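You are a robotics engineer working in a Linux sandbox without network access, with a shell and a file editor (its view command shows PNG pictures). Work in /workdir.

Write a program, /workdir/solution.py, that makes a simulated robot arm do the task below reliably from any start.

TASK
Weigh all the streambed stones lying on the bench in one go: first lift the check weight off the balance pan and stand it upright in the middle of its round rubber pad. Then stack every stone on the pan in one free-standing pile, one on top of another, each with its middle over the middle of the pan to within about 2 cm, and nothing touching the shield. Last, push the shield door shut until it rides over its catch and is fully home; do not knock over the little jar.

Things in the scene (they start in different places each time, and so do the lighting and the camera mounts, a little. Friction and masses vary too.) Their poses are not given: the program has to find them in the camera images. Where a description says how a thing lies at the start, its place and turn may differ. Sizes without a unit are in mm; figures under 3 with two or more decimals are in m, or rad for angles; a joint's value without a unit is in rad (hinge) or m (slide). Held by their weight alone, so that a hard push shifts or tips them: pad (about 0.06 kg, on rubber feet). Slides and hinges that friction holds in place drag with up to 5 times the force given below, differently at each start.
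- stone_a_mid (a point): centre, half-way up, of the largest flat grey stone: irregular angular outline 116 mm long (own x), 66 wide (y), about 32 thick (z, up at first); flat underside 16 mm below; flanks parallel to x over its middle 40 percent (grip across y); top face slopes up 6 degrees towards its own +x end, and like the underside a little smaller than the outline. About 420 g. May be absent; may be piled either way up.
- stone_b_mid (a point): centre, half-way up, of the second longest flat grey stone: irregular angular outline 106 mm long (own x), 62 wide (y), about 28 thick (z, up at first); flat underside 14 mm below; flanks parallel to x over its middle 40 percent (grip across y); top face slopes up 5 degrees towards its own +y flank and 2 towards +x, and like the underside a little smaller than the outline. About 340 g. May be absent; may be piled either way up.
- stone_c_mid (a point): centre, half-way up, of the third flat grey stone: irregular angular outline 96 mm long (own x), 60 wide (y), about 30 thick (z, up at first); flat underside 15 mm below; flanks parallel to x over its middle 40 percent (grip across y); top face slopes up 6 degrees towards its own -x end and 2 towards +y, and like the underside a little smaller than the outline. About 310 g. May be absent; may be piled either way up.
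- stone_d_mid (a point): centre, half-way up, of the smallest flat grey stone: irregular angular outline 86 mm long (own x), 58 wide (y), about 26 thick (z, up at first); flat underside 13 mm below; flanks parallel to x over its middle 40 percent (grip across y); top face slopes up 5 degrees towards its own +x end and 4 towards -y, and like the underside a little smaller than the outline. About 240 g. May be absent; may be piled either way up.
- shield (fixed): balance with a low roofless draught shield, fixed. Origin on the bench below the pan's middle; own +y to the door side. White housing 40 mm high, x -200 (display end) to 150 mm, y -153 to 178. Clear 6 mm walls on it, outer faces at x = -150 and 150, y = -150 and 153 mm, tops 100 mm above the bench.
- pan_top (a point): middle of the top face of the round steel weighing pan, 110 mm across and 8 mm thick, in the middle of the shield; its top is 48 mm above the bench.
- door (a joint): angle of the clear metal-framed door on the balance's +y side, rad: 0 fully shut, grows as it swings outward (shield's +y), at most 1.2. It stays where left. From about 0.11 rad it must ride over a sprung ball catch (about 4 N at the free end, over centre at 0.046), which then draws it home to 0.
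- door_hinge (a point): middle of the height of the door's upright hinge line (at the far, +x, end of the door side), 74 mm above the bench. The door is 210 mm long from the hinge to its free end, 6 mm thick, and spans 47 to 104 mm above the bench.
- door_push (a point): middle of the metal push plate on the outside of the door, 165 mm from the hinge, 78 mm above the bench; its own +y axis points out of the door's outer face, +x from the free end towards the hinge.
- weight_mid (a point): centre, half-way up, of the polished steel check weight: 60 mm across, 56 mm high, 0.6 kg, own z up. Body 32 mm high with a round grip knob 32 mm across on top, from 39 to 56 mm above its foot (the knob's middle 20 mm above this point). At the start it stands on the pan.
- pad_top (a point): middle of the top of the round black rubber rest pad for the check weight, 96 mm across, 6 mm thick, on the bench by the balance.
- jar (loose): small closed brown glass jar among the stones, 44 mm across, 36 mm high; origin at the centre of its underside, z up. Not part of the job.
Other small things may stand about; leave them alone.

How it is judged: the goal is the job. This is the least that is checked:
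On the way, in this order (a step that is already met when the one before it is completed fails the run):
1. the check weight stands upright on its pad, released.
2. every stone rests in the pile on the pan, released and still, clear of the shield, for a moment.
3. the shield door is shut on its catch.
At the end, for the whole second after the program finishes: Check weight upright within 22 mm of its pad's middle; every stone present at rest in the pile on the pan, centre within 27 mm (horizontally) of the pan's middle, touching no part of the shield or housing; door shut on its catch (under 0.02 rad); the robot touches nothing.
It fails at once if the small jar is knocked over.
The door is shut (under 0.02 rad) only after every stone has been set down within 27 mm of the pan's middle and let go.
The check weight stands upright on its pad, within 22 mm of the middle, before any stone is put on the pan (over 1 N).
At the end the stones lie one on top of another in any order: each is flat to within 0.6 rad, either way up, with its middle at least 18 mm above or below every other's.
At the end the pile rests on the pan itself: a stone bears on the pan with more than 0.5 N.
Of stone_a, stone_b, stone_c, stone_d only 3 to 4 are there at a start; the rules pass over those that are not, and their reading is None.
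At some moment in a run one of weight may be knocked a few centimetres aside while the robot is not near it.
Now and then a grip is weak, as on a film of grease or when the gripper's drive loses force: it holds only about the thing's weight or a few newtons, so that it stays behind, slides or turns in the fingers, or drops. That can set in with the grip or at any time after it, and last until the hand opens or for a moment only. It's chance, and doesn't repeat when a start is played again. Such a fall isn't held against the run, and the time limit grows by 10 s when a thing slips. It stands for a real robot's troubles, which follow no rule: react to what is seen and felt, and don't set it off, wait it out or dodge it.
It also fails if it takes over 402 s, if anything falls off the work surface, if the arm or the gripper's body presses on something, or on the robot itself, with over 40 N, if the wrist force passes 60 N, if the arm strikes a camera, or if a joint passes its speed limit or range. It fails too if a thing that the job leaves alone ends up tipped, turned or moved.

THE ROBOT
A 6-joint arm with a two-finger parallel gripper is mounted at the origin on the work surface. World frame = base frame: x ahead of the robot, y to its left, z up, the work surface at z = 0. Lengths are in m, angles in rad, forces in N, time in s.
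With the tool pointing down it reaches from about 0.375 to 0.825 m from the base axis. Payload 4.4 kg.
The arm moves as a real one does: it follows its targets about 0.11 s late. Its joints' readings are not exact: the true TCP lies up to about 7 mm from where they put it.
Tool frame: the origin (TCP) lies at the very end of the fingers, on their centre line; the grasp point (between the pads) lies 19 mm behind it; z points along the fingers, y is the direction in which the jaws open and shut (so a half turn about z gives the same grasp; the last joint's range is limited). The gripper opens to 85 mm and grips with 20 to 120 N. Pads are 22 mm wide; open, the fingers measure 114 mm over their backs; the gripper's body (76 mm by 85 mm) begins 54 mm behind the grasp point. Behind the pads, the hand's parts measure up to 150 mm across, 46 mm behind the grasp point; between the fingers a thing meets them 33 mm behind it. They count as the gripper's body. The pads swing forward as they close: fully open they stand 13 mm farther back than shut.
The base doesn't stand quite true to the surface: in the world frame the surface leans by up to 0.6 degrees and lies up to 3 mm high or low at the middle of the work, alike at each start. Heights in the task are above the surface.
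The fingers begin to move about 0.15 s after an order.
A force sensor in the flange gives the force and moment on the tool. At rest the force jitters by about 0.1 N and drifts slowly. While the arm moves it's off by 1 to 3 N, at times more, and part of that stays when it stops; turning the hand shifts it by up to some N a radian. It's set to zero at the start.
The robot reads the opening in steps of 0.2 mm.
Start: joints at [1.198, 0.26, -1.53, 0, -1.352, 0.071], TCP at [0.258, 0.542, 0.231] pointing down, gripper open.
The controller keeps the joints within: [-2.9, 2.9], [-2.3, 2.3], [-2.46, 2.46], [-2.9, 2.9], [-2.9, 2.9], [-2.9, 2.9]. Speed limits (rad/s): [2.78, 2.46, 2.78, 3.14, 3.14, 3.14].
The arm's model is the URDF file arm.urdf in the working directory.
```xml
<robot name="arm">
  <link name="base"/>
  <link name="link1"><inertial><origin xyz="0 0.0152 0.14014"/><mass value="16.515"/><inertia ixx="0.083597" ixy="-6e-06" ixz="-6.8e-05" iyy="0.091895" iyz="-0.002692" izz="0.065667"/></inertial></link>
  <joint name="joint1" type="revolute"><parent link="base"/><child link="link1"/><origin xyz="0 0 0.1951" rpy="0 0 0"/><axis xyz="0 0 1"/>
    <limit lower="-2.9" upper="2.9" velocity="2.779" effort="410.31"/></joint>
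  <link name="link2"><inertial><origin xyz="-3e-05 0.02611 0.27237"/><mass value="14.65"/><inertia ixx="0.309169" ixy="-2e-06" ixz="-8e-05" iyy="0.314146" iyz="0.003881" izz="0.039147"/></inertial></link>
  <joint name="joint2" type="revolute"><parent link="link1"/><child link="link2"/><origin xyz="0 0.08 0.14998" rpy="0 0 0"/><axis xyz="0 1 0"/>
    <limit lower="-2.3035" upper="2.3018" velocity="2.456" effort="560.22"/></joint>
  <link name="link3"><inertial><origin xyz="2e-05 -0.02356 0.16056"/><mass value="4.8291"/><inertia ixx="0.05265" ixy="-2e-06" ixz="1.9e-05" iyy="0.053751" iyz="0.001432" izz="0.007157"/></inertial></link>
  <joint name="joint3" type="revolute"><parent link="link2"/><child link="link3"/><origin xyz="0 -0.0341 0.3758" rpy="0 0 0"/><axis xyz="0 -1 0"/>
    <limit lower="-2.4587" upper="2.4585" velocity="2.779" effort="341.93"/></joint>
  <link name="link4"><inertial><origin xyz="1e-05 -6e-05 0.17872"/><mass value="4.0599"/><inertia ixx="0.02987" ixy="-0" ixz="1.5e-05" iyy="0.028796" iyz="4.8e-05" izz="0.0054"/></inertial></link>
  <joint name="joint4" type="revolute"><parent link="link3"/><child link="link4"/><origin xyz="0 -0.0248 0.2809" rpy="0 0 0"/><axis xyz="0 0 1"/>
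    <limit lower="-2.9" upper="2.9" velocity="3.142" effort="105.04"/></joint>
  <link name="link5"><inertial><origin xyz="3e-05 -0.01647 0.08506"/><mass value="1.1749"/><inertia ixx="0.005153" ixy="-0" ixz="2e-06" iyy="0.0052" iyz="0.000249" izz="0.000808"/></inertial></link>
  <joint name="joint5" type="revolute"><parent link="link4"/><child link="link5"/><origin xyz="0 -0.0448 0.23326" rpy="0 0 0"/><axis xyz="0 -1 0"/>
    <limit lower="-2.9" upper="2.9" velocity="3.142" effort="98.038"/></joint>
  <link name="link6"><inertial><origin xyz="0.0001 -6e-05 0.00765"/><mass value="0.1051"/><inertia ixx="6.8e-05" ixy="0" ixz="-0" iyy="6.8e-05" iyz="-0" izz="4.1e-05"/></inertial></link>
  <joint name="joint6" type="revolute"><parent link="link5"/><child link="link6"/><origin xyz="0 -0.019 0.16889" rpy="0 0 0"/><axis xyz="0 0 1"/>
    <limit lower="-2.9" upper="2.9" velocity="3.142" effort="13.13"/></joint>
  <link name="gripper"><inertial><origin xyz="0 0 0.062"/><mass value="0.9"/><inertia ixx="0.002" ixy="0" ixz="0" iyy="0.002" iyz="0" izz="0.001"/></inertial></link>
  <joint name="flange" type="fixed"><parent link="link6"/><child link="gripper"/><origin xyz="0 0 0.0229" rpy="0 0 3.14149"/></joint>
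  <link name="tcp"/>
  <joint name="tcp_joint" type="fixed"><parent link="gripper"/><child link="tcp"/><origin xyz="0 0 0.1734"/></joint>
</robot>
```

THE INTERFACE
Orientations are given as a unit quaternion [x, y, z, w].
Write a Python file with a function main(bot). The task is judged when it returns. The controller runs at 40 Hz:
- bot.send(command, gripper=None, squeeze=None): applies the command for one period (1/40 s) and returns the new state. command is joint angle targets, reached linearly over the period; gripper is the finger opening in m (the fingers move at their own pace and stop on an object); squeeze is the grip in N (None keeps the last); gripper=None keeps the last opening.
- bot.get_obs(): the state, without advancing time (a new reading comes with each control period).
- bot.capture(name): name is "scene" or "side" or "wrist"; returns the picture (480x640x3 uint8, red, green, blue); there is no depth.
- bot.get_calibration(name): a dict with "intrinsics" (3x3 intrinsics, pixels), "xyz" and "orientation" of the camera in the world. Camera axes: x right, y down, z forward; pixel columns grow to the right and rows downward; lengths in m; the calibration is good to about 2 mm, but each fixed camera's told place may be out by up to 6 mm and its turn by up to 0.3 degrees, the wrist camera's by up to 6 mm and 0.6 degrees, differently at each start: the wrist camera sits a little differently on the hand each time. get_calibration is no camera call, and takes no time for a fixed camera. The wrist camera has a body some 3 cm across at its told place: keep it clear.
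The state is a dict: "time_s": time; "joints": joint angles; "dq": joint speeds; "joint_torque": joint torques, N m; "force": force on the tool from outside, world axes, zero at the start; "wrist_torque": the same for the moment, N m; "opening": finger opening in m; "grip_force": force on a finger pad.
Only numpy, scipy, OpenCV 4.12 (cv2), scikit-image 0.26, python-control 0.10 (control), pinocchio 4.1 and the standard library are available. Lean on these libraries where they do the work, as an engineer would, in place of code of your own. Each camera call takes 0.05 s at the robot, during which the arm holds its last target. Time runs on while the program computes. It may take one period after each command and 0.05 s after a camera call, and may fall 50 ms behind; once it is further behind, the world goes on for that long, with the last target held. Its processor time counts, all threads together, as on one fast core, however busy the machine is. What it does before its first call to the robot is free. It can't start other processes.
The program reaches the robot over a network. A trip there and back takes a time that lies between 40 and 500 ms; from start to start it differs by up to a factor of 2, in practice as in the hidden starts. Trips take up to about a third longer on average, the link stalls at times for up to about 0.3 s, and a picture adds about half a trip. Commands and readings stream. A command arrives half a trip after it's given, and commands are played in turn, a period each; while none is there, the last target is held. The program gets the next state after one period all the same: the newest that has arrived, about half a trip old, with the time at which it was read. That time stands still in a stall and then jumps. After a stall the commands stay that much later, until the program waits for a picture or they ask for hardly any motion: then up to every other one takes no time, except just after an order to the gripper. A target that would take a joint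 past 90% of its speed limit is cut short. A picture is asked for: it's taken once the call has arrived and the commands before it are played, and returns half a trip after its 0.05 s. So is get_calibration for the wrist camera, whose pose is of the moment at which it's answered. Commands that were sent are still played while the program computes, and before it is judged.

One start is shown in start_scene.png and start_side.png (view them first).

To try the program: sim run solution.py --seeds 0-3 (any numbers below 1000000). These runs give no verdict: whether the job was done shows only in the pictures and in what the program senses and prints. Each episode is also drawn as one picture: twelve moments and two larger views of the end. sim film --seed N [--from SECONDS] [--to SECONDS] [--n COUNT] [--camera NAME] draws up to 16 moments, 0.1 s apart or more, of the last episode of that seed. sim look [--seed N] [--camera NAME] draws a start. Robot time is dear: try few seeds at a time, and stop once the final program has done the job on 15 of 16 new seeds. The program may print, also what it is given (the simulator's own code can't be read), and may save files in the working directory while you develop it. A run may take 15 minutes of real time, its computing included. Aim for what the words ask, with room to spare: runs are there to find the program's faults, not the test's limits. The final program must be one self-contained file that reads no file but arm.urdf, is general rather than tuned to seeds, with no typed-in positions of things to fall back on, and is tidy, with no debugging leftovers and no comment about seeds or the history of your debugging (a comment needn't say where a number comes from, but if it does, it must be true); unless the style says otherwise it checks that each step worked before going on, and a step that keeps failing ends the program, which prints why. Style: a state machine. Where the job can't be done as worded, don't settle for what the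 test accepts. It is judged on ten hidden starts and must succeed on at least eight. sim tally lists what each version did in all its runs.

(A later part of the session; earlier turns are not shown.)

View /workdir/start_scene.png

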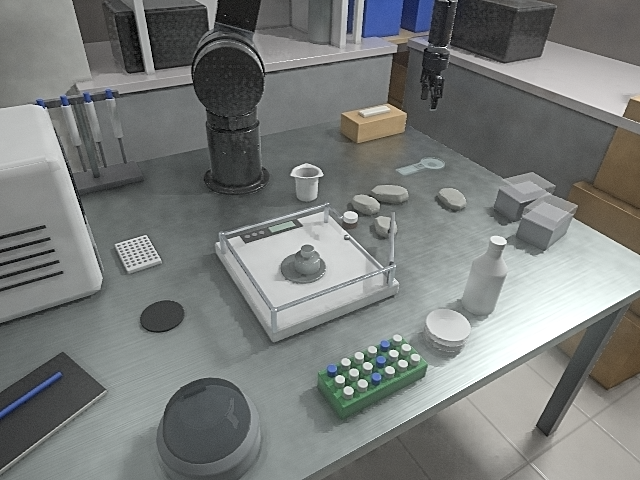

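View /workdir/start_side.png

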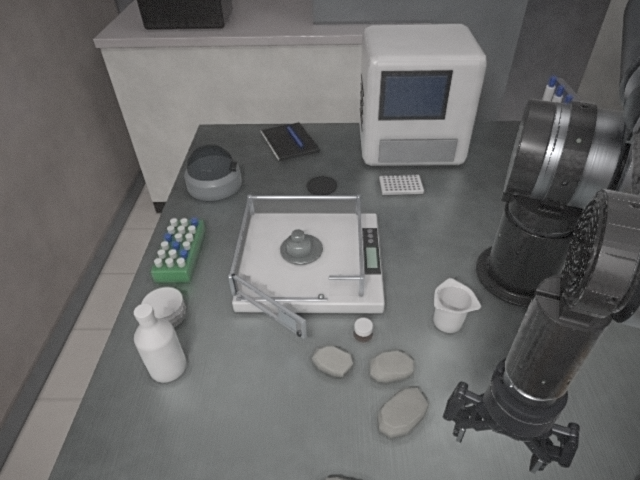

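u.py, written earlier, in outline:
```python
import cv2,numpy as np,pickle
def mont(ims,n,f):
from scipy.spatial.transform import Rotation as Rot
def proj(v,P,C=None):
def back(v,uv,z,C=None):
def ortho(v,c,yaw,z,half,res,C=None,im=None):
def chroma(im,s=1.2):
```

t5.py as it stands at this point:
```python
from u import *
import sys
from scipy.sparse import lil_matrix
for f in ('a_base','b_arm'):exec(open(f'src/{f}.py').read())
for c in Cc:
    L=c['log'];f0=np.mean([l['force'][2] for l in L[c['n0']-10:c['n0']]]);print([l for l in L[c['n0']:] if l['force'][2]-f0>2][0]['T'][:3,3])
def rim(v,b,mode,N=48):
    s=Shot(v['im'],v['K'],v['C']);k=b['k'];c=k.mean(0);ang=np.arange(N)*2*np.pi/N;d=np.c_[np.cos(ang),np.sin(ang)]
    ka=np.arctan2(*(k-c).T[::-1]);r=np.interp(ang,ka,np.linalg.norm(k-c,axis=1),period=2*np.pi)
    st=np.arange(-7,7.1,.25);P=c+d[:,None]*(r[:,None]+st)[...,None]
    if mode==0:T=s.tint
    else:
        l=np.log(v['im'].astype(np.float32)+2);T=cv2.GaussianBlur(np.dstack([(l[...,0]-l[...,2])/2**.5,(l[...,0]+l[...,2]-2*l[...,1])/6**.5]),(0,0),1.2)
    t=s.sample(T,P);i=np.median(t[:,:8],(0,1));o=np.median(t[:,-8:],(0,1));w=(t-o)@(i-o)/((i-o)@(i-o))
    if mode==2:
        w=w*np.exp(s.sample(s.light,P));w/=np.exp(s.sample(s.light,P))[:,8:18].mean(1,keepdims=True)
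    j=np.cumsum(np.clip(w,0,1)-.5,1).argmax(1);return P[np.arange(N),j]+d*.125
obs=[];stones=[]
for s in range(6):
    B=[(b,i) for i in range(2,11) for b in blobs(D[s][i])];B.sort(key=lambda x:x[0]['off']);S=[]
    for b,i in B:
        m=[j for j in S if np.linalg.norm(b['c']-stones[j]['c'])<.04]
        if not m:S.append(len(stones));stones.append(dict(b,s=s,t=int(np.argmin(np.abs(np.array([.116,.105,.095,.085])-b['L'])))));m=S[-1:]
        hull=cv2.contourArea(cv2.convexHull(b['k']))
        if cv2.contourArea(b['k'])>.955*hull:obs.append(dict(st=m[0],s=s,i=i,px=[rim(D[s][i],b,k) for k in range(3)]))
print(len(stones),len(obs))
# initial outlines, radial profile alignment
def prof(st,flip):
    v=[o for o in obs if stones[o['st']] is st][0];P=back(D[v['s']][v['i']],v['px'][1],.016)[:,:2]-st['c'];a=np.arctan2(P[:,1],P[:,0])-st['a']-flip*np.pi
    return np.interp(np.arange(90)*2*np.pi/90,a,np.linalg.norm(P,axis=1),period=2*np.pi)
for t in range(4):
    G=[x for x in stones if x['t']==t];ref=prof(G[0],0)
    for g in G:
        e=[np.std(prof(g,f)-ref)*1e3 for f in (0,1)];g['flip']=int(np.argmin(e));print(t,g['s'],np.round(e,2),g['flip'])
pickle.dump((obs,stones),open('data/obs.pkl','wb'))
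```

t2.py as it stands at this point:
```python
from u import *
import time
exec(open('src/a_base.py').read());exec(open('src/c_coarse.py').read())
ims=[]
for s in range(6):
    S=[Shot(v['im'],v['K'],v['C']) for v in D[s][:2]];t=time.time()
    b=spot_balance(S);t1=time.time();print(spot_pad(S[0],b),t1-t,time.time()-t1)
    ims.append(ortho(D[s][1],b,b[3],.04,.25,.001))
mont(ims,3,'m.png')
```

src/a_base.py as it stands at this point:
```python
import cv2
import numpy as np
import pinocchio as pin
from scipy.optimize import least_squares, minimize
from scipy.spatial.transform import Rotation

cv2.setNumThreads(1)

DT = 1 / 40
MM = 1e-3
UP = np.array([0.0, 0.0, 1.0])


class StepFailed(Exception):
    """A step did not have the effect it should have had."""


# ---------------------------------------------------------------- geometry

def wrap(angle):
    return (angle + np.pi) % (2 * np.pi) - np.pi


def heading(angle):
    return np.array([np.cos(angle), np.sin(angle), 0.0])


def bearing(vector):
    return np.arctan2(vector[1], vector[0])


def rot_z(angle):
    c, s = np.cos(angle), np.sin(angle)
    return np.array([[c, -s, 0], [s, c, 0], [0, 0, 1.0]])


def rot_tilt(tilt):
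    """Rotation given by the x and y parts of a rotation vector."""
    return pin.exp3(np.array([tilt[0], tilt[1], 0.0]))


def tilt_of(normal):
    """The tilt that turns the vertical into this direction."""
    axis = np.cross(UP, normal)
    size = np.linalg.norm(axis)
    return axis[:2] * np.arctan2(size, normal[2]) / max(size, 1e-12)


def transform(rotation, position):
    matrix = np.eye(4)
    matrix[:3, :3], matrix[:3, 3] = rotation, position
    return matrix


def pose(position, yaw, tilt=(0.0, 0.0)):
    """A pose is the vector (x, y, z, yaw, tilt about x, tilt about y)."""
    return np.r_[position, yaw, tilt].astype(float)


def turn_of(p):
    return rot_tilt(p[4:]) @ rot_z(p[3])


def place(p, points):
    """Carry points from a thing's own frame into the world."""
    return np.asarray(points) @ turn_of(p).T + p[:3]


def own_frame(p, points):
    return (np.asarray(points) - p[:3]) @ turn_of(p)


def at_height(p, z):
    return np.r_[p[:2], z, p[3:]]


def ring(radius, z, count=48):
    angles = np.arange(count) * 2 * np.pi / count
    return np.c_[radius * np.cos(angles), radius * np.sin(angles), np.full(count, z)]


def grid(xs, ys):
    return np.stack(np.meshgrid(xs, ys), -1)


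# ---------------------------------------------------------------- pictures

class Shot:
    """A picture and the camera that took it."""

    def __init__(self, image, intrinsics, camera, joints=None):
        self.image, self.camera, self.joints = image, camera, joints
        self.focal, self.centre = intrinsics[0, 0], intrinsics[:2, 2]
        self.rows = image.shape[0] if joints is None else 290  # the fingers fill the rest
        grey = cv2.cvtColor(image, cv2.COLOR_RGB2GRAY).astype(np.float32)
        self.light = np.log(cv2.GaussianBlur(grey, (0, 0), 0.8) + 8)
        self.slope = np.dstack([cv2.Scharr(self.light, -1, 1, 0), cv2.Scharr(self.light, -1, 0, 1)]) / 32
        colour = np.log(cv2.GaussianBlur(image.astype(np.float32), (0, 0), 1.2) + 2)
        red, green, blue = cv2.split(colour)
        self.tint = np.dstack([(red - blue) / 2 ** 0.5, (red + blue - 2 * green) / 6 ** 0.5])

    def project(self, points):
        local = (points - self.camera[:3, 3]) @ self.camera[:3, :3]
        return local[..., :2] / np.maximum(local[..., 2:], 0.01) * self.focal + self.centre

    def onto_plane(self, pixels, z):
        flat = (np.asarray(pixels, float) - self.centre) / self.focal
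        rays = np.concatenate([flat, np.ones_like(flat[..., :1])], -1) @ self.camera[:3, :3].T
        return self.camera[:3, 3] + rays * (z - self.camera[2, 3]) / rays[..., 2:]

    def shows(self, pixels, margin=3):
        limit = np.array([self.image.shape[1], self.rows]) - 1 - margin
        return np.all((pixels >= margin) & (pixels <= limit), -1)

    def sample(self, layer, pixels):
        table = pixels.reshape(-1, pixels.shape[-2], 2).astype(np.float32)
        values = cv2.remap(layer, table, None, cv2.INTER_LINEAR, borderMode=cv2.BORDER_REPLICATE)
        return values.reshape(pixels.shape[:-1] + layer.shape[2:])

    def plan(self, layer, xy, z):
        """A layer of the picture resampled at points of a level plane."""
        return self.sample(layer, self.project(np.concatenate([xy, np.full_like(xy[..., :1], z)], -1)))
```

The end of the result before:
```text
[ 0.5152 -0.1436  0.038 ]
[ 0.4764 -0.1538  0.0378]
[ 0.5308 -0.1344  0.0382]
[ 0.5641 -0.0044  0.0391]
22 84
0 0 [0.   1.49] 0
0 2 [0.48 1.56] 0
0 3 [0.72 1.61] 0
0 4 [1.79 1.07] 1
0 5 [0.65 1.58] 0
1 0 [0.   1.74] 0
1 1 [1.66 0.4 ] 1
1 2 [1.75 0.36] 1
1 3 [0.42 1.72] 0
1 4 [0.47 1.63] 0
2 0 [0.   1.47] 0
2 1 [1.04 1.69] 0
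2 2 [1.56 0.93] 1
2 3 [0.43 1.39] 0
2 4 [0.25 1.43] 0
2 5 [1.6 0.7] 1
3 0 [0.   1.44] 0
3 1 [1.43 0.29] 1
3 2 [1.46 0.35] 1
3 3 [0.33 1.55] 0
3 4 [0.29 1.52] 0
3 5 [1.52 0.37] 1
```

```bash
cd /workdir; cat > t6.py <<'E'
from u import *
import sys
from scipy.sparse import lil_matrix
for f in ('a_base','b_arm'):exec(open(f'src/{f}.py').read())
obs,stones=pickle.load(open('data/obs.pkl','rb'));mode=int(sys.argv[1]);N=10
TH=[.032,.028,.030,.026]
init=[]
for t in range(4):
    G=[x for x in stones if x['t']==t];R=[]
    for st in sorted(G,key=lambda g:g['off'])[:3]:
        v=[o for o in obs if stones[o['st']] is st][0];P=back(D[v['s']][v['i']],v['px'][1],.016)[:,:2]-st['c'];a=np.arctan2(P[:,1],P[:,0])-st['a']-st['flip']*np.pi
        R.append(np.interp(np.arange(180)*2*np.pi/180,a,np.linalg.norm(P,axis=1),period=2*np.pi))
    P=(ring(1,0,180)[:,:2]*np.mean(R,0)[:,None]*1e5).astype(np.int32);init.append(cv2.approxPolyN(cv2.convexHull(P),N).reshape(-1,2)/1e5)
ns=3*N+8
sig=np.r_[np.tile(np.r_[[.003]*2*N,[.005]*N,.1,.1,.005,.005,.003,.15,.15,.1],4),np.tile([.01,.01,.002,.2],len(stones)),np.tile([.004]*3+[.006]*3,6),.1,.02,.004,.01,.01,[.003]*4]
o1=4*ns;o2=o1+4*len(stones);o3=o2+36
def shape(t,y):
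    O=init[t]+y[:2*N].reshape(-1,2);e=y[3*N:];T=O*(.82+e[:2])+e[2:4]
    return np.vstack([np.c_[O,TH[t]/2+y[2*N:3*N]],np.c_[T,TH[t]+e[4]+T@e[5:7]],np.c_[O*(.85+e[7]),np.zeros(N)]])
def sd(Q,px):
    H=Q[cv2.convexHull(Q.astype(np.float32),returnPoints=False)[:,0]];e=np.roll(H,-1,0)-H;n=np.c_[e[:,1],-e[:,0]]/np.linalg.norm(e,axis=1)[:,None]
    return (px@n.T-(H*n).sum(1)).max(1)
def one(o,y,flip=0):
    st=stones[o['st']];v=D[o['s']][o['i']];p=y[o1+4*o['st']:][:4];m=y[o2+6*o['s']:][:6];g=y[o3:]
    xy=st['c']+p[:2];P=place(pose(np.r_[xy,p[2]+g[2]+g[3:5]@(xy-[.5,.3])],st['a']+st['flip']*np.pi+p[3]),shape(st['t'],y[st['t']*ns:][:ns]))
    C=forward(v['q']+np.r_[0,g[5:9],0])@np.linalg.inv(v['T'])@v['C']@transform(pin.exp3(m[3:]),m[:3]);l=(P-C[:3,3])@C[:3,:3];f=l[:,:2]/l[:,2:]
    return sd(f*(1+g[0]*(f*f).sum(1,keepdims=True))*v['K'][0,0]*(1+g[1])+v['K'][:2,2],o['px'][mode])
def res(x):
    y=x*sig;r=np.concatenate([one(o,y) for o in obs]);return np.r_[np.sign(r)*np.sqrt(2*(np.sqrt(1+r*r)-1))/1.5,x]
J=lil_matrix((48*len(obs)+len(sig),len(sig)))
for k,o in enumerate(obs):
    t=stones[o['st']]['t']
    for a,n in ((t*ns,ns),(o1+4*o['st'],4),(o2+6*o['s'],6),(o3,9)):J[48*k:48*k+48,a:a+n]=1
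for i in range(len(sig)):J[48*len(obs)+i,i]=1
r=least_squares(res,np.zeros(len(sig)),jac_sparsity=J,max_nfev=60,diff_step=None,x_scale='jac');y=r.x*sig
e=np.array([one(o,y) for o in obs]);print('mode',mode,'cost',r.cost,'med',np.median(np.abs(e)),'rms',e.std(),'glob',y[o3:]);print((y[o2:o3].reshape(6,6)*1e3).round(1));print('z',(y[o1+2:o2:4]*1e3).round(1))
for t in range(4):
    z=y[t*ns:][:ns];print(t,'top',z[3*N:3*N+5],'slope deg',np.degrees(z[3*N+5:3*N+7]),z[-1]);print((shape(t,z)[:N]*1e3).round(1).T)
pickle.dump([shape(t,y[t*ns:][:ns]) for t in range(4)],open(f'data/shapes{mode}.pkl','wb'))
E
for m in 0 1 2; do OMP_NUM_THREADS=1 python t6.py $m > o$m.txt & done; wait; cat o0.txt o1.txt o2.txt
```

```text
mode 0 cost 831.1629115376486 med 0.6000524332125678 rms 1.2044640437408227 glob [-0.0074  0.0341 -0.0043  0.008  -0.0029 -0.0032 -0.003   0.001  -0.0033]
[[ -2.6  -6.6  -0.6   1.3   8.3  -5.1]
 [  1.8  -6.1  -1.8   0.7   8.5  -7.6]
 [ -2.3  -7.6  -1.9   1.    0.4 -13. ]
 [ -0.1  -4.2   0.3  -0.4   3.9  -4.4]
 [ -1.3  -0.8  -1.8   3.7   8.1 -11.3]
 [  2.1   7.4  -2.7  13.6  -5.5 -14.9]]
z [ 1.  -1.  -1.2  1.3  0.1  0.1 -0.4  0.1 -1.6  1.6 -0.1 -0.7 -2.5  1.8  1.7 -1.1 -1.4  1.6  0.7 -1.4  1.6 -1.1]
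0 top [ 0.0186 -0.0179  0.0027 -0.0018 -0.0006] slope deg [-0.2126  1.6898] 0.09327217700928436
[[ 52.1  23.4 -22.7 -46.5 -57.8 -39.9 -20.9  23.5  42.7  58.7]
 [ 18.3  32.5  32.9  25.  -13.6 -27.3 -32.3 -31.7 -25.4  -4.1]
 [ 10.5  21.4  19.1  16.6  15.1  16.7  21.   23.3  20.3  10.2]]
1 top [ 0.0771  0.0479  0.0001 -0.0012 -0.0021] slope deg [-0.0937  0.2224] 0.06567881867865114
[[ 38.5  20.5 -20.3 -36.6 -53.4 -44.4 -21.9  19.4  39.7  53.3]
 [ 26.1  29.2  29.8  25.9   6.3 -21.7 -32.  -33.4 -24.9   5.5]
 [ 14.2  16.   17.3  15.3  12.5  13.   17.2  17.7  10.7  11.4]]
2 top [ 0.0672  0.0553 -0.0011 -0.0023 -0.0035] slope deg [1.3297 9.3539] 0.08750148457013553
[[ 38.1  18.5 -19.1 -40.4 -48.  -35.7 -17.8  19.9  39.8  48.1]
 [ 19.9  30.5  29.6  19.9  -8.7 -24.7 -30.2 -29.  -23.2  -1.2]
 [ 13.7  15.4  15.8  13.1  15.1  11.2   5.6  15.6  15.1  16.6]]
3 top [ 0.084   0.1121  0.0017  0.0021 -0.0049] slope deg [-2.7223 -4.4279] -0.015967909765408784
[[ 41.7  19.5 -15.6 -33.6 -43.8 -32.7 -20.1  15.   29.2  42.9]
 [ 14.3  26.6  29.4  24.2  -6.7 -25.7 -27.1 -30.6 -23.5  -9.7]
 [  8.9   5.3   6.5  12.7  13.6  11.   16.2  15.   13.6   9.5]]
mode 1 cost 822.2782032127117 med 0.6053278347413675 rms 1.1943906226804863 glob [-0.0061  0.0346 -0.0045  0.0063 -0.0023 -0.0036 -0.0034  0.001  -0.0033]
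[[ -2.8  -6.6  -0.7   1.3   8.7  -4.6]
 [  1.7  -6.1  -1.7   1.    8.8  -7.2]
 [ -2.4  -7.6  -2.1   0.8   0.8 -13.1]
 [ -0.2  -4.2   0.3  -0.3   4.2  -4.5]
 [ -1.4  -0.4  -1.9   4.7   8.2 -11.4]
 [  1.6   7.   -2.7  13.1  -4.6 -14.2]]
z [ 1.1 -0.7 -1.3  0.9  0.   0.2 -0.3  0.1 -1.4  1.4 -0.  -0.6 -2.4  1.6  1.5 -1.2 -1.9  1.8  0.9 -1.7  1.4 -0.6]
0 top [ 0.0315 -0.0104  0.002  -0.0018 -0.0004] slope deg [-0.0775  1.4811] 0.0942658285308037
[[ 52.2  23.4 -22.8 -46.4 -57.9 -39.7 -20.9  23.5  42.7  58.7]
 [ 18.3  32.5  33.   25.2 -13.6 -27.2 -32.3 -31.7 -25.3  -4. ]
 [ 10.8  21.7  19.8  17.4  15.2  17.3  20.8  23.8  20.2   9.9]]
1 top [ 0.0761  0.0438  0.0001 -0.0013 -0.002 ] slope deg [0.1199 0.6823] 0.06840205232991978
[[ 38.5  20.7 -20.3 -36.6 -53.3 -44.4 -21.9  19.5  39.8  53.3]
 [ 26.1  29.2  29.9  25.8   6.3 -21.7 -31.8 -33.4 -24.9   5.5]
 [ 13.8  16.   17.   15.3  12.4  12.7  17.6  17.8  11.   11.8]]
2 top [ 0.0734  0.0612 -0.0009 -0.0024 -0.004 ] slope deg [0.9812 9.5529] 0.08449720302390115
[[ 38.2  18.5 -19.1 -40.3 -47.9 -35.5 -17.9  20.2  39.8  48.3]
 [ 20.   30.8  29.7  20.   -8.7 -24.9 -30.2 -29.  -23.3  -1.2]
 [ 13.7  15.1  15.2  13.1  15.1  11.6   5.9  15.7  14.9  16.8]]
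3 top [ 0.0827  0.1204  0.0021  0.0019 -0.005 ] slope deg [-3.4848 -3.2778] 0.0071355648898461166
[[ 41.8  19.7 -15.9 -33.5 -43.8 -32.6 -20.1  14.9  29.   43. ]
 [ 14.3  26.4  29.4  24.2  -6.6 -25.8 -27.  -30.6 -23.8  -9.7]
 [  8.4   4.8   6.4  12.5  13.6  11.6  16.9  15.1  13.1   9.3]]
mode 2 cost 823.1177551746738 med 0.6190903806762122 rms 1.1961975092098789 glob [-0.0047  0.033  -0.004   0.0059  0.0019 -0.0023 -0.0034  0.0009 -0.0022]
[[ -3.8  -7.1  -0.4   0.4  11.3  -3.8]
 [  1.2  -4.6  -0.3   4.8   9.7  -5.9]
 [ -2.9  -7.6  -2.8   0.1   2.1 -13.4]
 [ -0.5  -4.9  -0.3  -2.5   4.9  -3.6]
 [ -1.4  -0.1  -2.    4.8   8.3 -11. ]
 [  0.5   7.1  -2.   13.2  -2.4 -14.6]]
z [-0.3  1.4 -1.7  0.7  0.8 -0.1 -0.4  0.4 -1.1  1.6 -1.3  0.6 -2.3 -0.1  1.9 -2.  -1.2  1.8  0.9 -0.2  0.6 -0.9]
0 top [ 0.0248 -0.0212  0.0021 -0.0008 -0.0003] slope deg [-1.1087  1.5241] 0.09564595948243991
[[ 51.6  23.3 -22.8 -46.  -57.4 -39.1 -20.9  23.5  42.2  58.3]
 [ 18.   32.1  32.3  24.6 -13.8 -26.9 -32.1 -31.6 -25.6  -4.3]
 [ 10.5  21.5  20.6  18.2  15.3  17.6  20.1  21.9  19.5  13.7]]
1 top [ 0.0786  0.0442  0.0002 -0.0009 -0.0024] slope deg [-0.1295  0.4827] 0.07302363206155275
[[ 38.5  20.9 -20.3 -36.3 -52.8 -43.8 -21.6  19.2  39.3  52.7]
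 [ 25.9  29.   29.8  25.6   6.4 -21.5 -31.  -32.4 -24.2   6. ]
 [ 13.5  16.   16.8  15.4  13.   11.6  17.1  17.5  11.1  11.5]]
2 top [ 0.1164  0.0867  0.0003 -0.0023 -0.0048] slope deg [-0.6076  9.5307] 0.04956608918630179
[[ 37.7  18.6 -19.3 -40.  -47.7 -34.9 -18.8  19.9  39.3  48. ]
 [ 19.9  30.3  29.2  19.5  -7.8 -24.8 -30.  -28.7 -23.   -1.1]
 [ 12.8  13.9  15.5   9.8  14.6  14.3   8.2   8.9  15.8  15.8]]
3 top [ 0.0317  0.0964  0.0007  0.0025 -0.0048] slope deg [-3.653  -5.9163] 0.105301599499758
[[ 40.7  20.2 -15.4 -32.7 -42.9 -31.5 -19.5  15.1  28.8  42.2]
 [ 14.4  25.8  28.5  23.8  -6.  -24.6 -26.6 -30.1 -23.5  -9.1]
 [ 13.8  14.5   2.5  12.9  14.4  16.4  15.8  14.6  12.   13.1]]
```

```bash
cd /workdir; cat > t7.py <<'E'
from u import *
exec(open('src/a_base.py').read())
from scipy.optimize import minimize_scalar
lsd=cv2.createLineSegmentDetector(scale=.5,sigma_scale=.8)
def chains(v):
    s=Shot(v['im'],v['K'],v['C']);out=[]
    L=lsd.detect(cv2.cvtColor(v['im'],cv2.COLOR_RGB2GRAY))[0]
    for l in L[:,0]:
        a,b=l[:2],l[2:]
        if np.linalg.norm(a-b)<150:continue
        t=(b-a)/np.linalg.norm(b-a);n=np.array([-t[1],t[0]]);P=np.linspace(a,b,40);st=np.arange(-2.5,2.6,.1);line=P[:,None]+st[:,None]*n
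        g=(s.sample(s.slope,line)*n).sum(-1);g*=np.sign(g.sum());w=np.maximum(g-.5*g.max(1,keepdims=True),0)+1e-9
        Q=P+((w*st).sum(1)/w.sum(1))[:,None]*n;f=(Q-s.centre)/s.focal
        def e(k):
            u=f*(1-k*(f*f).sum(1,keepdims=True));u=u-u.mean(0);return np.linalg.svd(u)[1][1]*s.focal/40**.5
        r=minimize_scalar(e,bounds=(-.3,.3),method='bounded');sens=e(r.x+.1)
        if r.fun<.15 and sens>.25:out.append(r.x)
    return out
for name in ('wrist','side','scene'):
  for s in range(6):
    k=sum([chains(v) for v in D[s]+(Cc[s]['shots'] if s<4 else []) if v['name']==name],[]);print(name,s,len(k),np.percentile(k,[25,50,75]) if k else '')
E
python t7.py
```

```text
wrist 0 48 [-0.0037  0.0074  0.0167]
wrist 1 26 [0.0006 0.0081 0.0192]
wrist 2 36 [-0.0064  0.0018  0.0131]
wrist 3 48 [-0.0013  0.005   0.0165]
wrist 4 18 [-0.0087 -0.0002  0.0119]
wrist 5 14 [-0.0171 -0.0046 -0.0015]
side 0 2 [-0.0136 -0.0136 -0.0136]
side 1 7 [-0.0165 -0.0098 -0.0018]
side 2 0 
side 3 5 [0.0268 0.0284 0.0284]
side 4 3 [-0.0049  0.0005  0.0011]
side 5 3 [-0.0061 -0.0038  0.0044]
scene 0 3 [0.0076 0.0084 0.0084]
scene 1 6 [-0.0026  0.0028  0.0129]
scene 2 3 [-0.0087 -0.0081 -0.0081]
scene 3 0 
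scene 4 4 [-0.0153 -0.0083  0.0017]
scene 5 1 [0.0051 0.0051 0.0051]
```

```bash
cd /workdir; cat > t8.py <<'E'
from u import *
for f in ('a_base','b_arm'):exec(open(f'src/{f}.py').read())
sift=cv2.SIFT_create(contrastThreshold=.01,enable_precise_upscale=True) if True else None
def matches(V):
    F=[]
    for v in V:
        m=np.zeros((480,640),np.uint8);m[:300]=1;m[:430,270:490]=1
        k,d=sift.detectAndCompute(cv2.cvtColor(v['im'],cv2.COLOR_RGB2GRAY),m);F.append((np.array([p.pt for p in k]),d))
    out=[]
    for i in range(len(V)):
        for j in range(i):
            M=cv2.BFMatcher().knnMatch(F[i][1],F[j][1],2);M=[a for a,b in M if a.distance<.7*b.distance]
            if M:out.append((i,j,F[i][0][[m.queryIdx for m in M]],F[j][0][[m.trainIdx for m in M]]))
    return out
def run(V,Ms,fs,pp,off,kk=0):
    sig=np.r_[[.004]*3,[.006]*3,.03*fs,[5*pp]*2,[.004*off]*4,.1*kk]
    def res(x,raw=False):
        y=x*sig;C=[forward(v['q']+np.r_[0,y[9:13],0])@Cc[0]['M']@transform(pin.exp3(y[3:6]),y[:3]) for v in V];R=[];Z=[]
        for i,j,a,b in Ms:
            def ray(p,C):
                f=(p-V[0]['K'][:2,2]-y[7:9])/(V[0]['K'][0,0]*(1+y[6]));r=np.c_[f*(1-y[13]*(f*f).sum(1,keepdims=True)),np.ones(len(p))]@C[:3,:3].T;return r/np.linalg.norm(r,axis=1)[:,None]
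            a=ray(a,C[i]);b=ray(b,C[j]);t=C[j][:3,3]-C[i][:3,3];t/=np.linalg.norm(t)
            R.append((np.cross(a,b)@t)/np.sqrt((np.cross(a,t)**2).sum(1)+(np.cross(b,t)**2).sum(1))*450)
        r=np.concatenate(R)
        if raw:return r
        return np.r_[np.sign(r)*np.sqrt(np.log1p((r/K[0])**2))*.7,x]
    x=np.zeros(len(sig))
    for k in (4,1.5,.6):K=[k];o=least_squares(res,x,max_nfev=25);x=o.x
    r=res(x,True);print(f'cost {o.cost:.0f} n {len(r)} med {np.median(np.abs(r)):.2f}',(x*sig*1e3).round(1))
for c in Cc:
    V=c['shots'][3:];Ms=matches(V)
    for a in ((0,0,0),(0,0,1),(1,0,1),(1,1,1,1)):run(V,Ms,*a)
    print()
E
python t8.py
```

```text
cost 859 n 565 med 18.88 [-1.6 -4.8 -1.3 -1.4  3.  -4.8  0.   0.   0.   0.   0.   0.   0.   0. ]
cost 858 n 565 med 18.94 [-2.4 -4.5  0.5  0.4  4.9 -3.9 -0.  -0.   0.   0.9  0.9 -1.7  0.6  0. ]
cost 858 n 565 med 18.80 [-2.2 -4.3 -1.6  1.1  4.3 -3.3  8.5  0.  -0.   0.6  0.5 -1.8  0.   0. ]
cost 855 n 565 med 19.24 [   -2.4    -5.3    -6.2     1.7     1.7    -5.     20.4 -1401.7  -328.4     0.7     0.1    -1.7     1.2    57.6]

cost 773 n 511 med 20.62 [ 2.1 -3.2 -4.4  0.1  3.5 -0.9  0.   0.   0.   0.   0.   0.   0.   0. ]
cost 773 n 511 med 19.74 [ 2.  -5.4 -2.1 -1.8  4.  -3.  -0.   0.   0.  -0.7  2.1  0.6  2.3  0. ]
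cost 769 n 511 med 20.26 [ 2.3 -6.1 -3.9 -1.5  2.8  0.9 16.2 -0.   0.   0.1  1.   0.1  4.4  0. ]
cost 766 n 511 med 20.28 [    2.3    -6.     -3.9     0.5    -1.      0.     13.8 -1798.   -519.6    -0.2     1.5     0.4     3.9    27.2]

cost 996 n 642 med 17.49 [-2.7 -4.8 -0.2  0.7 -0.2 -4.2  0.   0.   0.   0.   0.   0.   0.   0. ]
cost 995 n 642 med 17.50 [-2.6 -4.9  0.3  0.9 -0.5 -3.9  0.  -0.  -0.  -0.7  1.3  0.1  0.5  0. ]
cost 995 n 642 med 17.64 [-2.2 -4.6 -1.   2.  -1.3 -3.7  7.6 -0.   0.  -0.3  0.8 -0.2  0.1  0. ]
cost 994 n 642 med 17.64 [  -2.    -4.4   -1.8    3.    -0.    -3.5    8.2  969.1 -341.9   -0.1    0.7   -0.4    0.3    6.3]

cost 1077 n 705 med 18.99 [-0.9  0.6  0.7  2.6  2.6 -3.7  0.   0.   0.   0.   0.   0.   0.   0. ]
cost 1076 n 705 med 18.73 [-1.  -0.   1.1  1.5  2.7 -2.5  0.   0.  -0.   0.7 -1.8 -1.   2.9  0. ]
cost 1075 n 705 med 19.12 [ 0.2 -2.7 -2.3 -2.4 -0.3 -2.6 18.6  0.   0.   1.  -2.3 -0.5  4.4  0. ]
cost 1074 n 705 med 18.91 [  -0.1   -1.7   -3.6    1.4    3.5   -2.    17.9 1675.7 -694.6    1.2   -1.9   -1.4    4.    23.9]
```

```bash
cd /workdir; python - <<'E'
s=open('src/a_base.py').read()
s=s.replace('''        colour = np.log(cv2.GaussianBlur(image''','''        colour = np.log(cv2.GaussianBlur(image''').replace('''    def project(self, points):''','''        gx, gy = cv2.split(self.slope)
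        # Edge direction as a doubled angle, so that light-to-dark counts like dark-to-light.
        lines = np.dstack([gx * gx - gy * gy, 2 * gx * gy]) / (gx * gx + gy * gy + 0.015 ** 2)[..., None]
        self.lines = cv2.GaussianBlur(lines, (0, 0), 0.7)

    def project(self, points):''').replace("6 ** 0.5])\n\n        gx","6 ** 0.5])\n        gx")
s+='''

def edge_support(shots, points, tangents):
    """How well the pictures show edges through these points (last axis but one), from -1 to 1."""
    total = seen = 0
    for shot in shots:
        pixels = shot.project(points)
        along = shot.project(points + MM * tangents) - pixels
        tx, ty = along[..., 0], along[..., 1]
        lines, visible = shot.sample(shot.lines, pixels), shot.shows(pixels)
        match = (lines[..., 0] * (ty * ty - tx * tx) - lines[..., 1] * 2 * tx * ty) / (tx * tx + ty * ty)
        total, seen = total + (match * visible).sum(-1), seen + visible.sum(-1)
    return total / np.maximum(seen, 0.5 * points.shape[-2])


def circle_edges(*circles, count=40):
    """Points and tangents of level circles, each given as (radius, height)."""
    points = np.vstack([ring(radius, z, count) for radius, z in circles])
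    return points, np.tile(np.cross(UP, ring(1, 0, count)), (len(circles), 1))


def line_edges(*lines, count=24):
    """Points and tangents of straight edges, each given as (start, end)."""
    points = np.vstack([np.linspace(a, b, count) for a, b in lines])
    tangents = np.repeat([np.subtract(b, a) for a, b in lines], count, 0)
    return points, tangents / np.linalg.norm(tangents, axis=1, keepdims=True)


def dark_disc(shot, centre, radius):
    """Centre of a level disc that is darker than its surroundings, and the share of its rim seen."""
    outward = ring(1, 0, 72)
    for reach in (0.4 * radius, 5 * MM, 3 * MM):
        radii = radius + np.arange(-reach, reach, 0.15 * MM)
        pixels = shot.project(centre + outward[:, None] * radii[:, None])
        rise = np.gradient(shot.sample(shot.light, pixels), axis=1) * shot.shows(pixels)
        rim = (centre + outward * radii[rise.argmax(1), None])[rise.max(1) > 0.003, :2]
        if len(rim) < 20:
            return centre, 0.0
        fit = least_squares(lambda c: np.linalg.norm(rim - c[:2], axis=1) - c[2], np.r_[centre[:2], radius],
                            loss="cauchy", f_scale=reach / 8, x_scale=MM)
        centre, radius = np.r_[fit.x[:2], centre[2]], fit.x[2]
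    return centre, np.sum(np.abs(fit.fun) < 1.5 * MM) / len(outward)
'''
open('src/a_base.py','w').write(s)
E
cat > src/d_fine.py <<'E'
def calibrate_mount(shots, mount, balance):
    """The camera's true seat on the hand, and the pan's middle, from views with the hand turned."""
    middle = place(balance, [0, 0, PAN_TOP])
    sightings = []
    for shot in shots:
        centre, share = dark_disc(shot, middle, PAN_RADIUS)
        if share > 0.55:
            sightings.append((shot, shot.project(centre)))
    if len(sightings) < len(shots) - 1:
        raise StepFailed("the rim of the pan is not plain in the wrist pictures")
    spread = np.r_[[4 * MM] * 3, [0.006] * 3, 0.02, 0.02]

    def misfit(x):
        change = x * spread
        seat = mount @ transform(pin.exp3(change[3:6]), change[:3])
        for shot in shots:
            shot.camera = forward(shot.joints) @ seat
        return np.concatenate([(s.project(middle + np.r_[change[6:], 0]) - seen) / 0.8 for s, seen in sightings] + [x])

    x = least_squares(misfit, np.zeros(len(spread)), loss="soft_l1", f_scale=2).x
    worst = np.abs(misfit(x)[:-len(x)]).max()
    print('calib',x*spread*1e3,worst,len(sightings))
    if worst > 6:
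        raise StepFailed("the views of the pan disagree")
    change = x * spread
    return mount @ transform(pin.exp3(change[3:6]), change[:3]), balance[:2] + change[6:]
E
cat > t9.py <<'E'
from u import *
for f in ('a_base','b_arm','c_coarse','d_fine'):exec(open(f'src/{f}.py').read())
ims=[];out=[]
for c in Cc:
    S={i:Shot(v['im'],v['K'],forward(v['q'])@c['M'],v['q']) for i,v in enumerate(c['shots']) if i>2}
    M,xy=calibrate_mount([S[i] for i in (4,5,8,9,10)],c['M'],c['b'])
    for s in S.values():s.camera=forward(s.joints)@M
    b=c['b'].copy();b[:2]=xy
    E=line_edges(*[((-.19,y,.041),(-.16,y,.041)) for y in (-.085,.085)],*[((x,-.13,.104),(x,.13,.104)) for x in (-.151,-.143,.143,.151)],*[((-.13,y,.104),(.13,y,.104)) for y in (-.151,-.143)])
    ys=b[3]+np.arange(-.08,.08,.002);sc=[edge_support([S[i] for i in (3,4,10,11)],place(pose(b[:3],y),E[0]),E[1]@rot_z(y).T) for y in ys];b[3]=ys[np.argmax(sc)];print(b,max(sc),[ (dark_disc(S[i],place(b,[0,0,.048]),.055)[0]-b[:3])[:2]*1e3 for i in (3,6,7,11)],dark_disc(S[12],c['pad']+[0,0,.006],.048),c['pad'])
    out.append((S,b))
for S,b in out[1::2]:
    for i,z in((3,.104),(4,.104)):
        im=np.clip(ortho(dict(im=S[i].image,K=c['shots'][3]['K'],C=S[i].camera),place(b,[0,.03,0]),b[3],z,.22,.0004)*1.3,0,255).astype(np.uint8)
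        for g in (-.15,.15,0):
            cv2.line(im,(int(550+g/.0004),0),(int(550+g/.0004),1100),(255,0,0),1);cv2.line(im,(0,int(625-g/.0004)),(1100,int(625-g/.0004)),(255,0,0),1)
        ims.append(im)
mont(ims,2,'m.png')
E
python t9.py
```

View /workdir/m.png

```text
calib [-2.1931 -3.1184 -3.5474  0.2105  3.0296  1.3154 -0.3568 -3.4295] 1.0194278522966016 5
[ 0.5046 -0.2434  0.     -0.3248  0.      0.    ] 0.4686340422551864 [array([-1.145 ,  1.0287]), array([ 3.7899, -8.1446]), array([-1.7262,  6.2345]), array([0.0806, 0.5261])] (array([ 0.4837, -0.4926,  0.006 ]), np.float64(1.0)) [ 0.484 -0.493  0.   ]
calib [ 2.502  -2.713  -2.4833  0.4591  2.3551  1.1681 -6.8497  3.3297] 0.7219682920113968 5
[ 0.4832 -0.2467  0.     -0.0988  0.      0.    ] 0.40430198131739564 [array([-0.1024,  0.077 ]), array([ 4.9718, -5.0747]), array([-0.6052,  1.7778]), array([-0.5989,  0.8268])] (array([ 0.453 , -0.4754,  0.006 ]), np.float64(1.0)) [ 0.469 -0.478  0.   ]
calib [ -2.4109  -4.0689  -0.9307  -0.5127   1.4466  -1.9243 -11.3456  -1.8182] 2.4860234684185656 5
[ 0.5037 -0.2318  0.     -0.3748  0.      0.    ] 0.32075740061847396 [array([1.3476, 2.9597]), array([-0.3575, -3.7132]), array([-1.3678,  2.5301]), array([-1.1109, -1.0858])] (array([ 0.4601, -0.4737,  0.006 ]), np.float64(1.0)) [ 0.475 -0.469  0.   ]
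calib [-0.388   0.1362 -3.1979 -0.1674  2.0039 -3.8982 -6.389   0.636 ] 1.4659700095743489 5
[ 0.5936 -0.0944  0.      0.1592  0.      0.    ] 0.5098760095058623 [array([-0.0886, -0.0312]), array([-1.6434, -1.6301]), array([0.2824, 0.857 ]), array([-0.5694,  1.2169])] (array([ 0.4667, -0.3307,  0.006 ]), np.float64(1.0)) [ 0.481 -0.334  0.   ]
```

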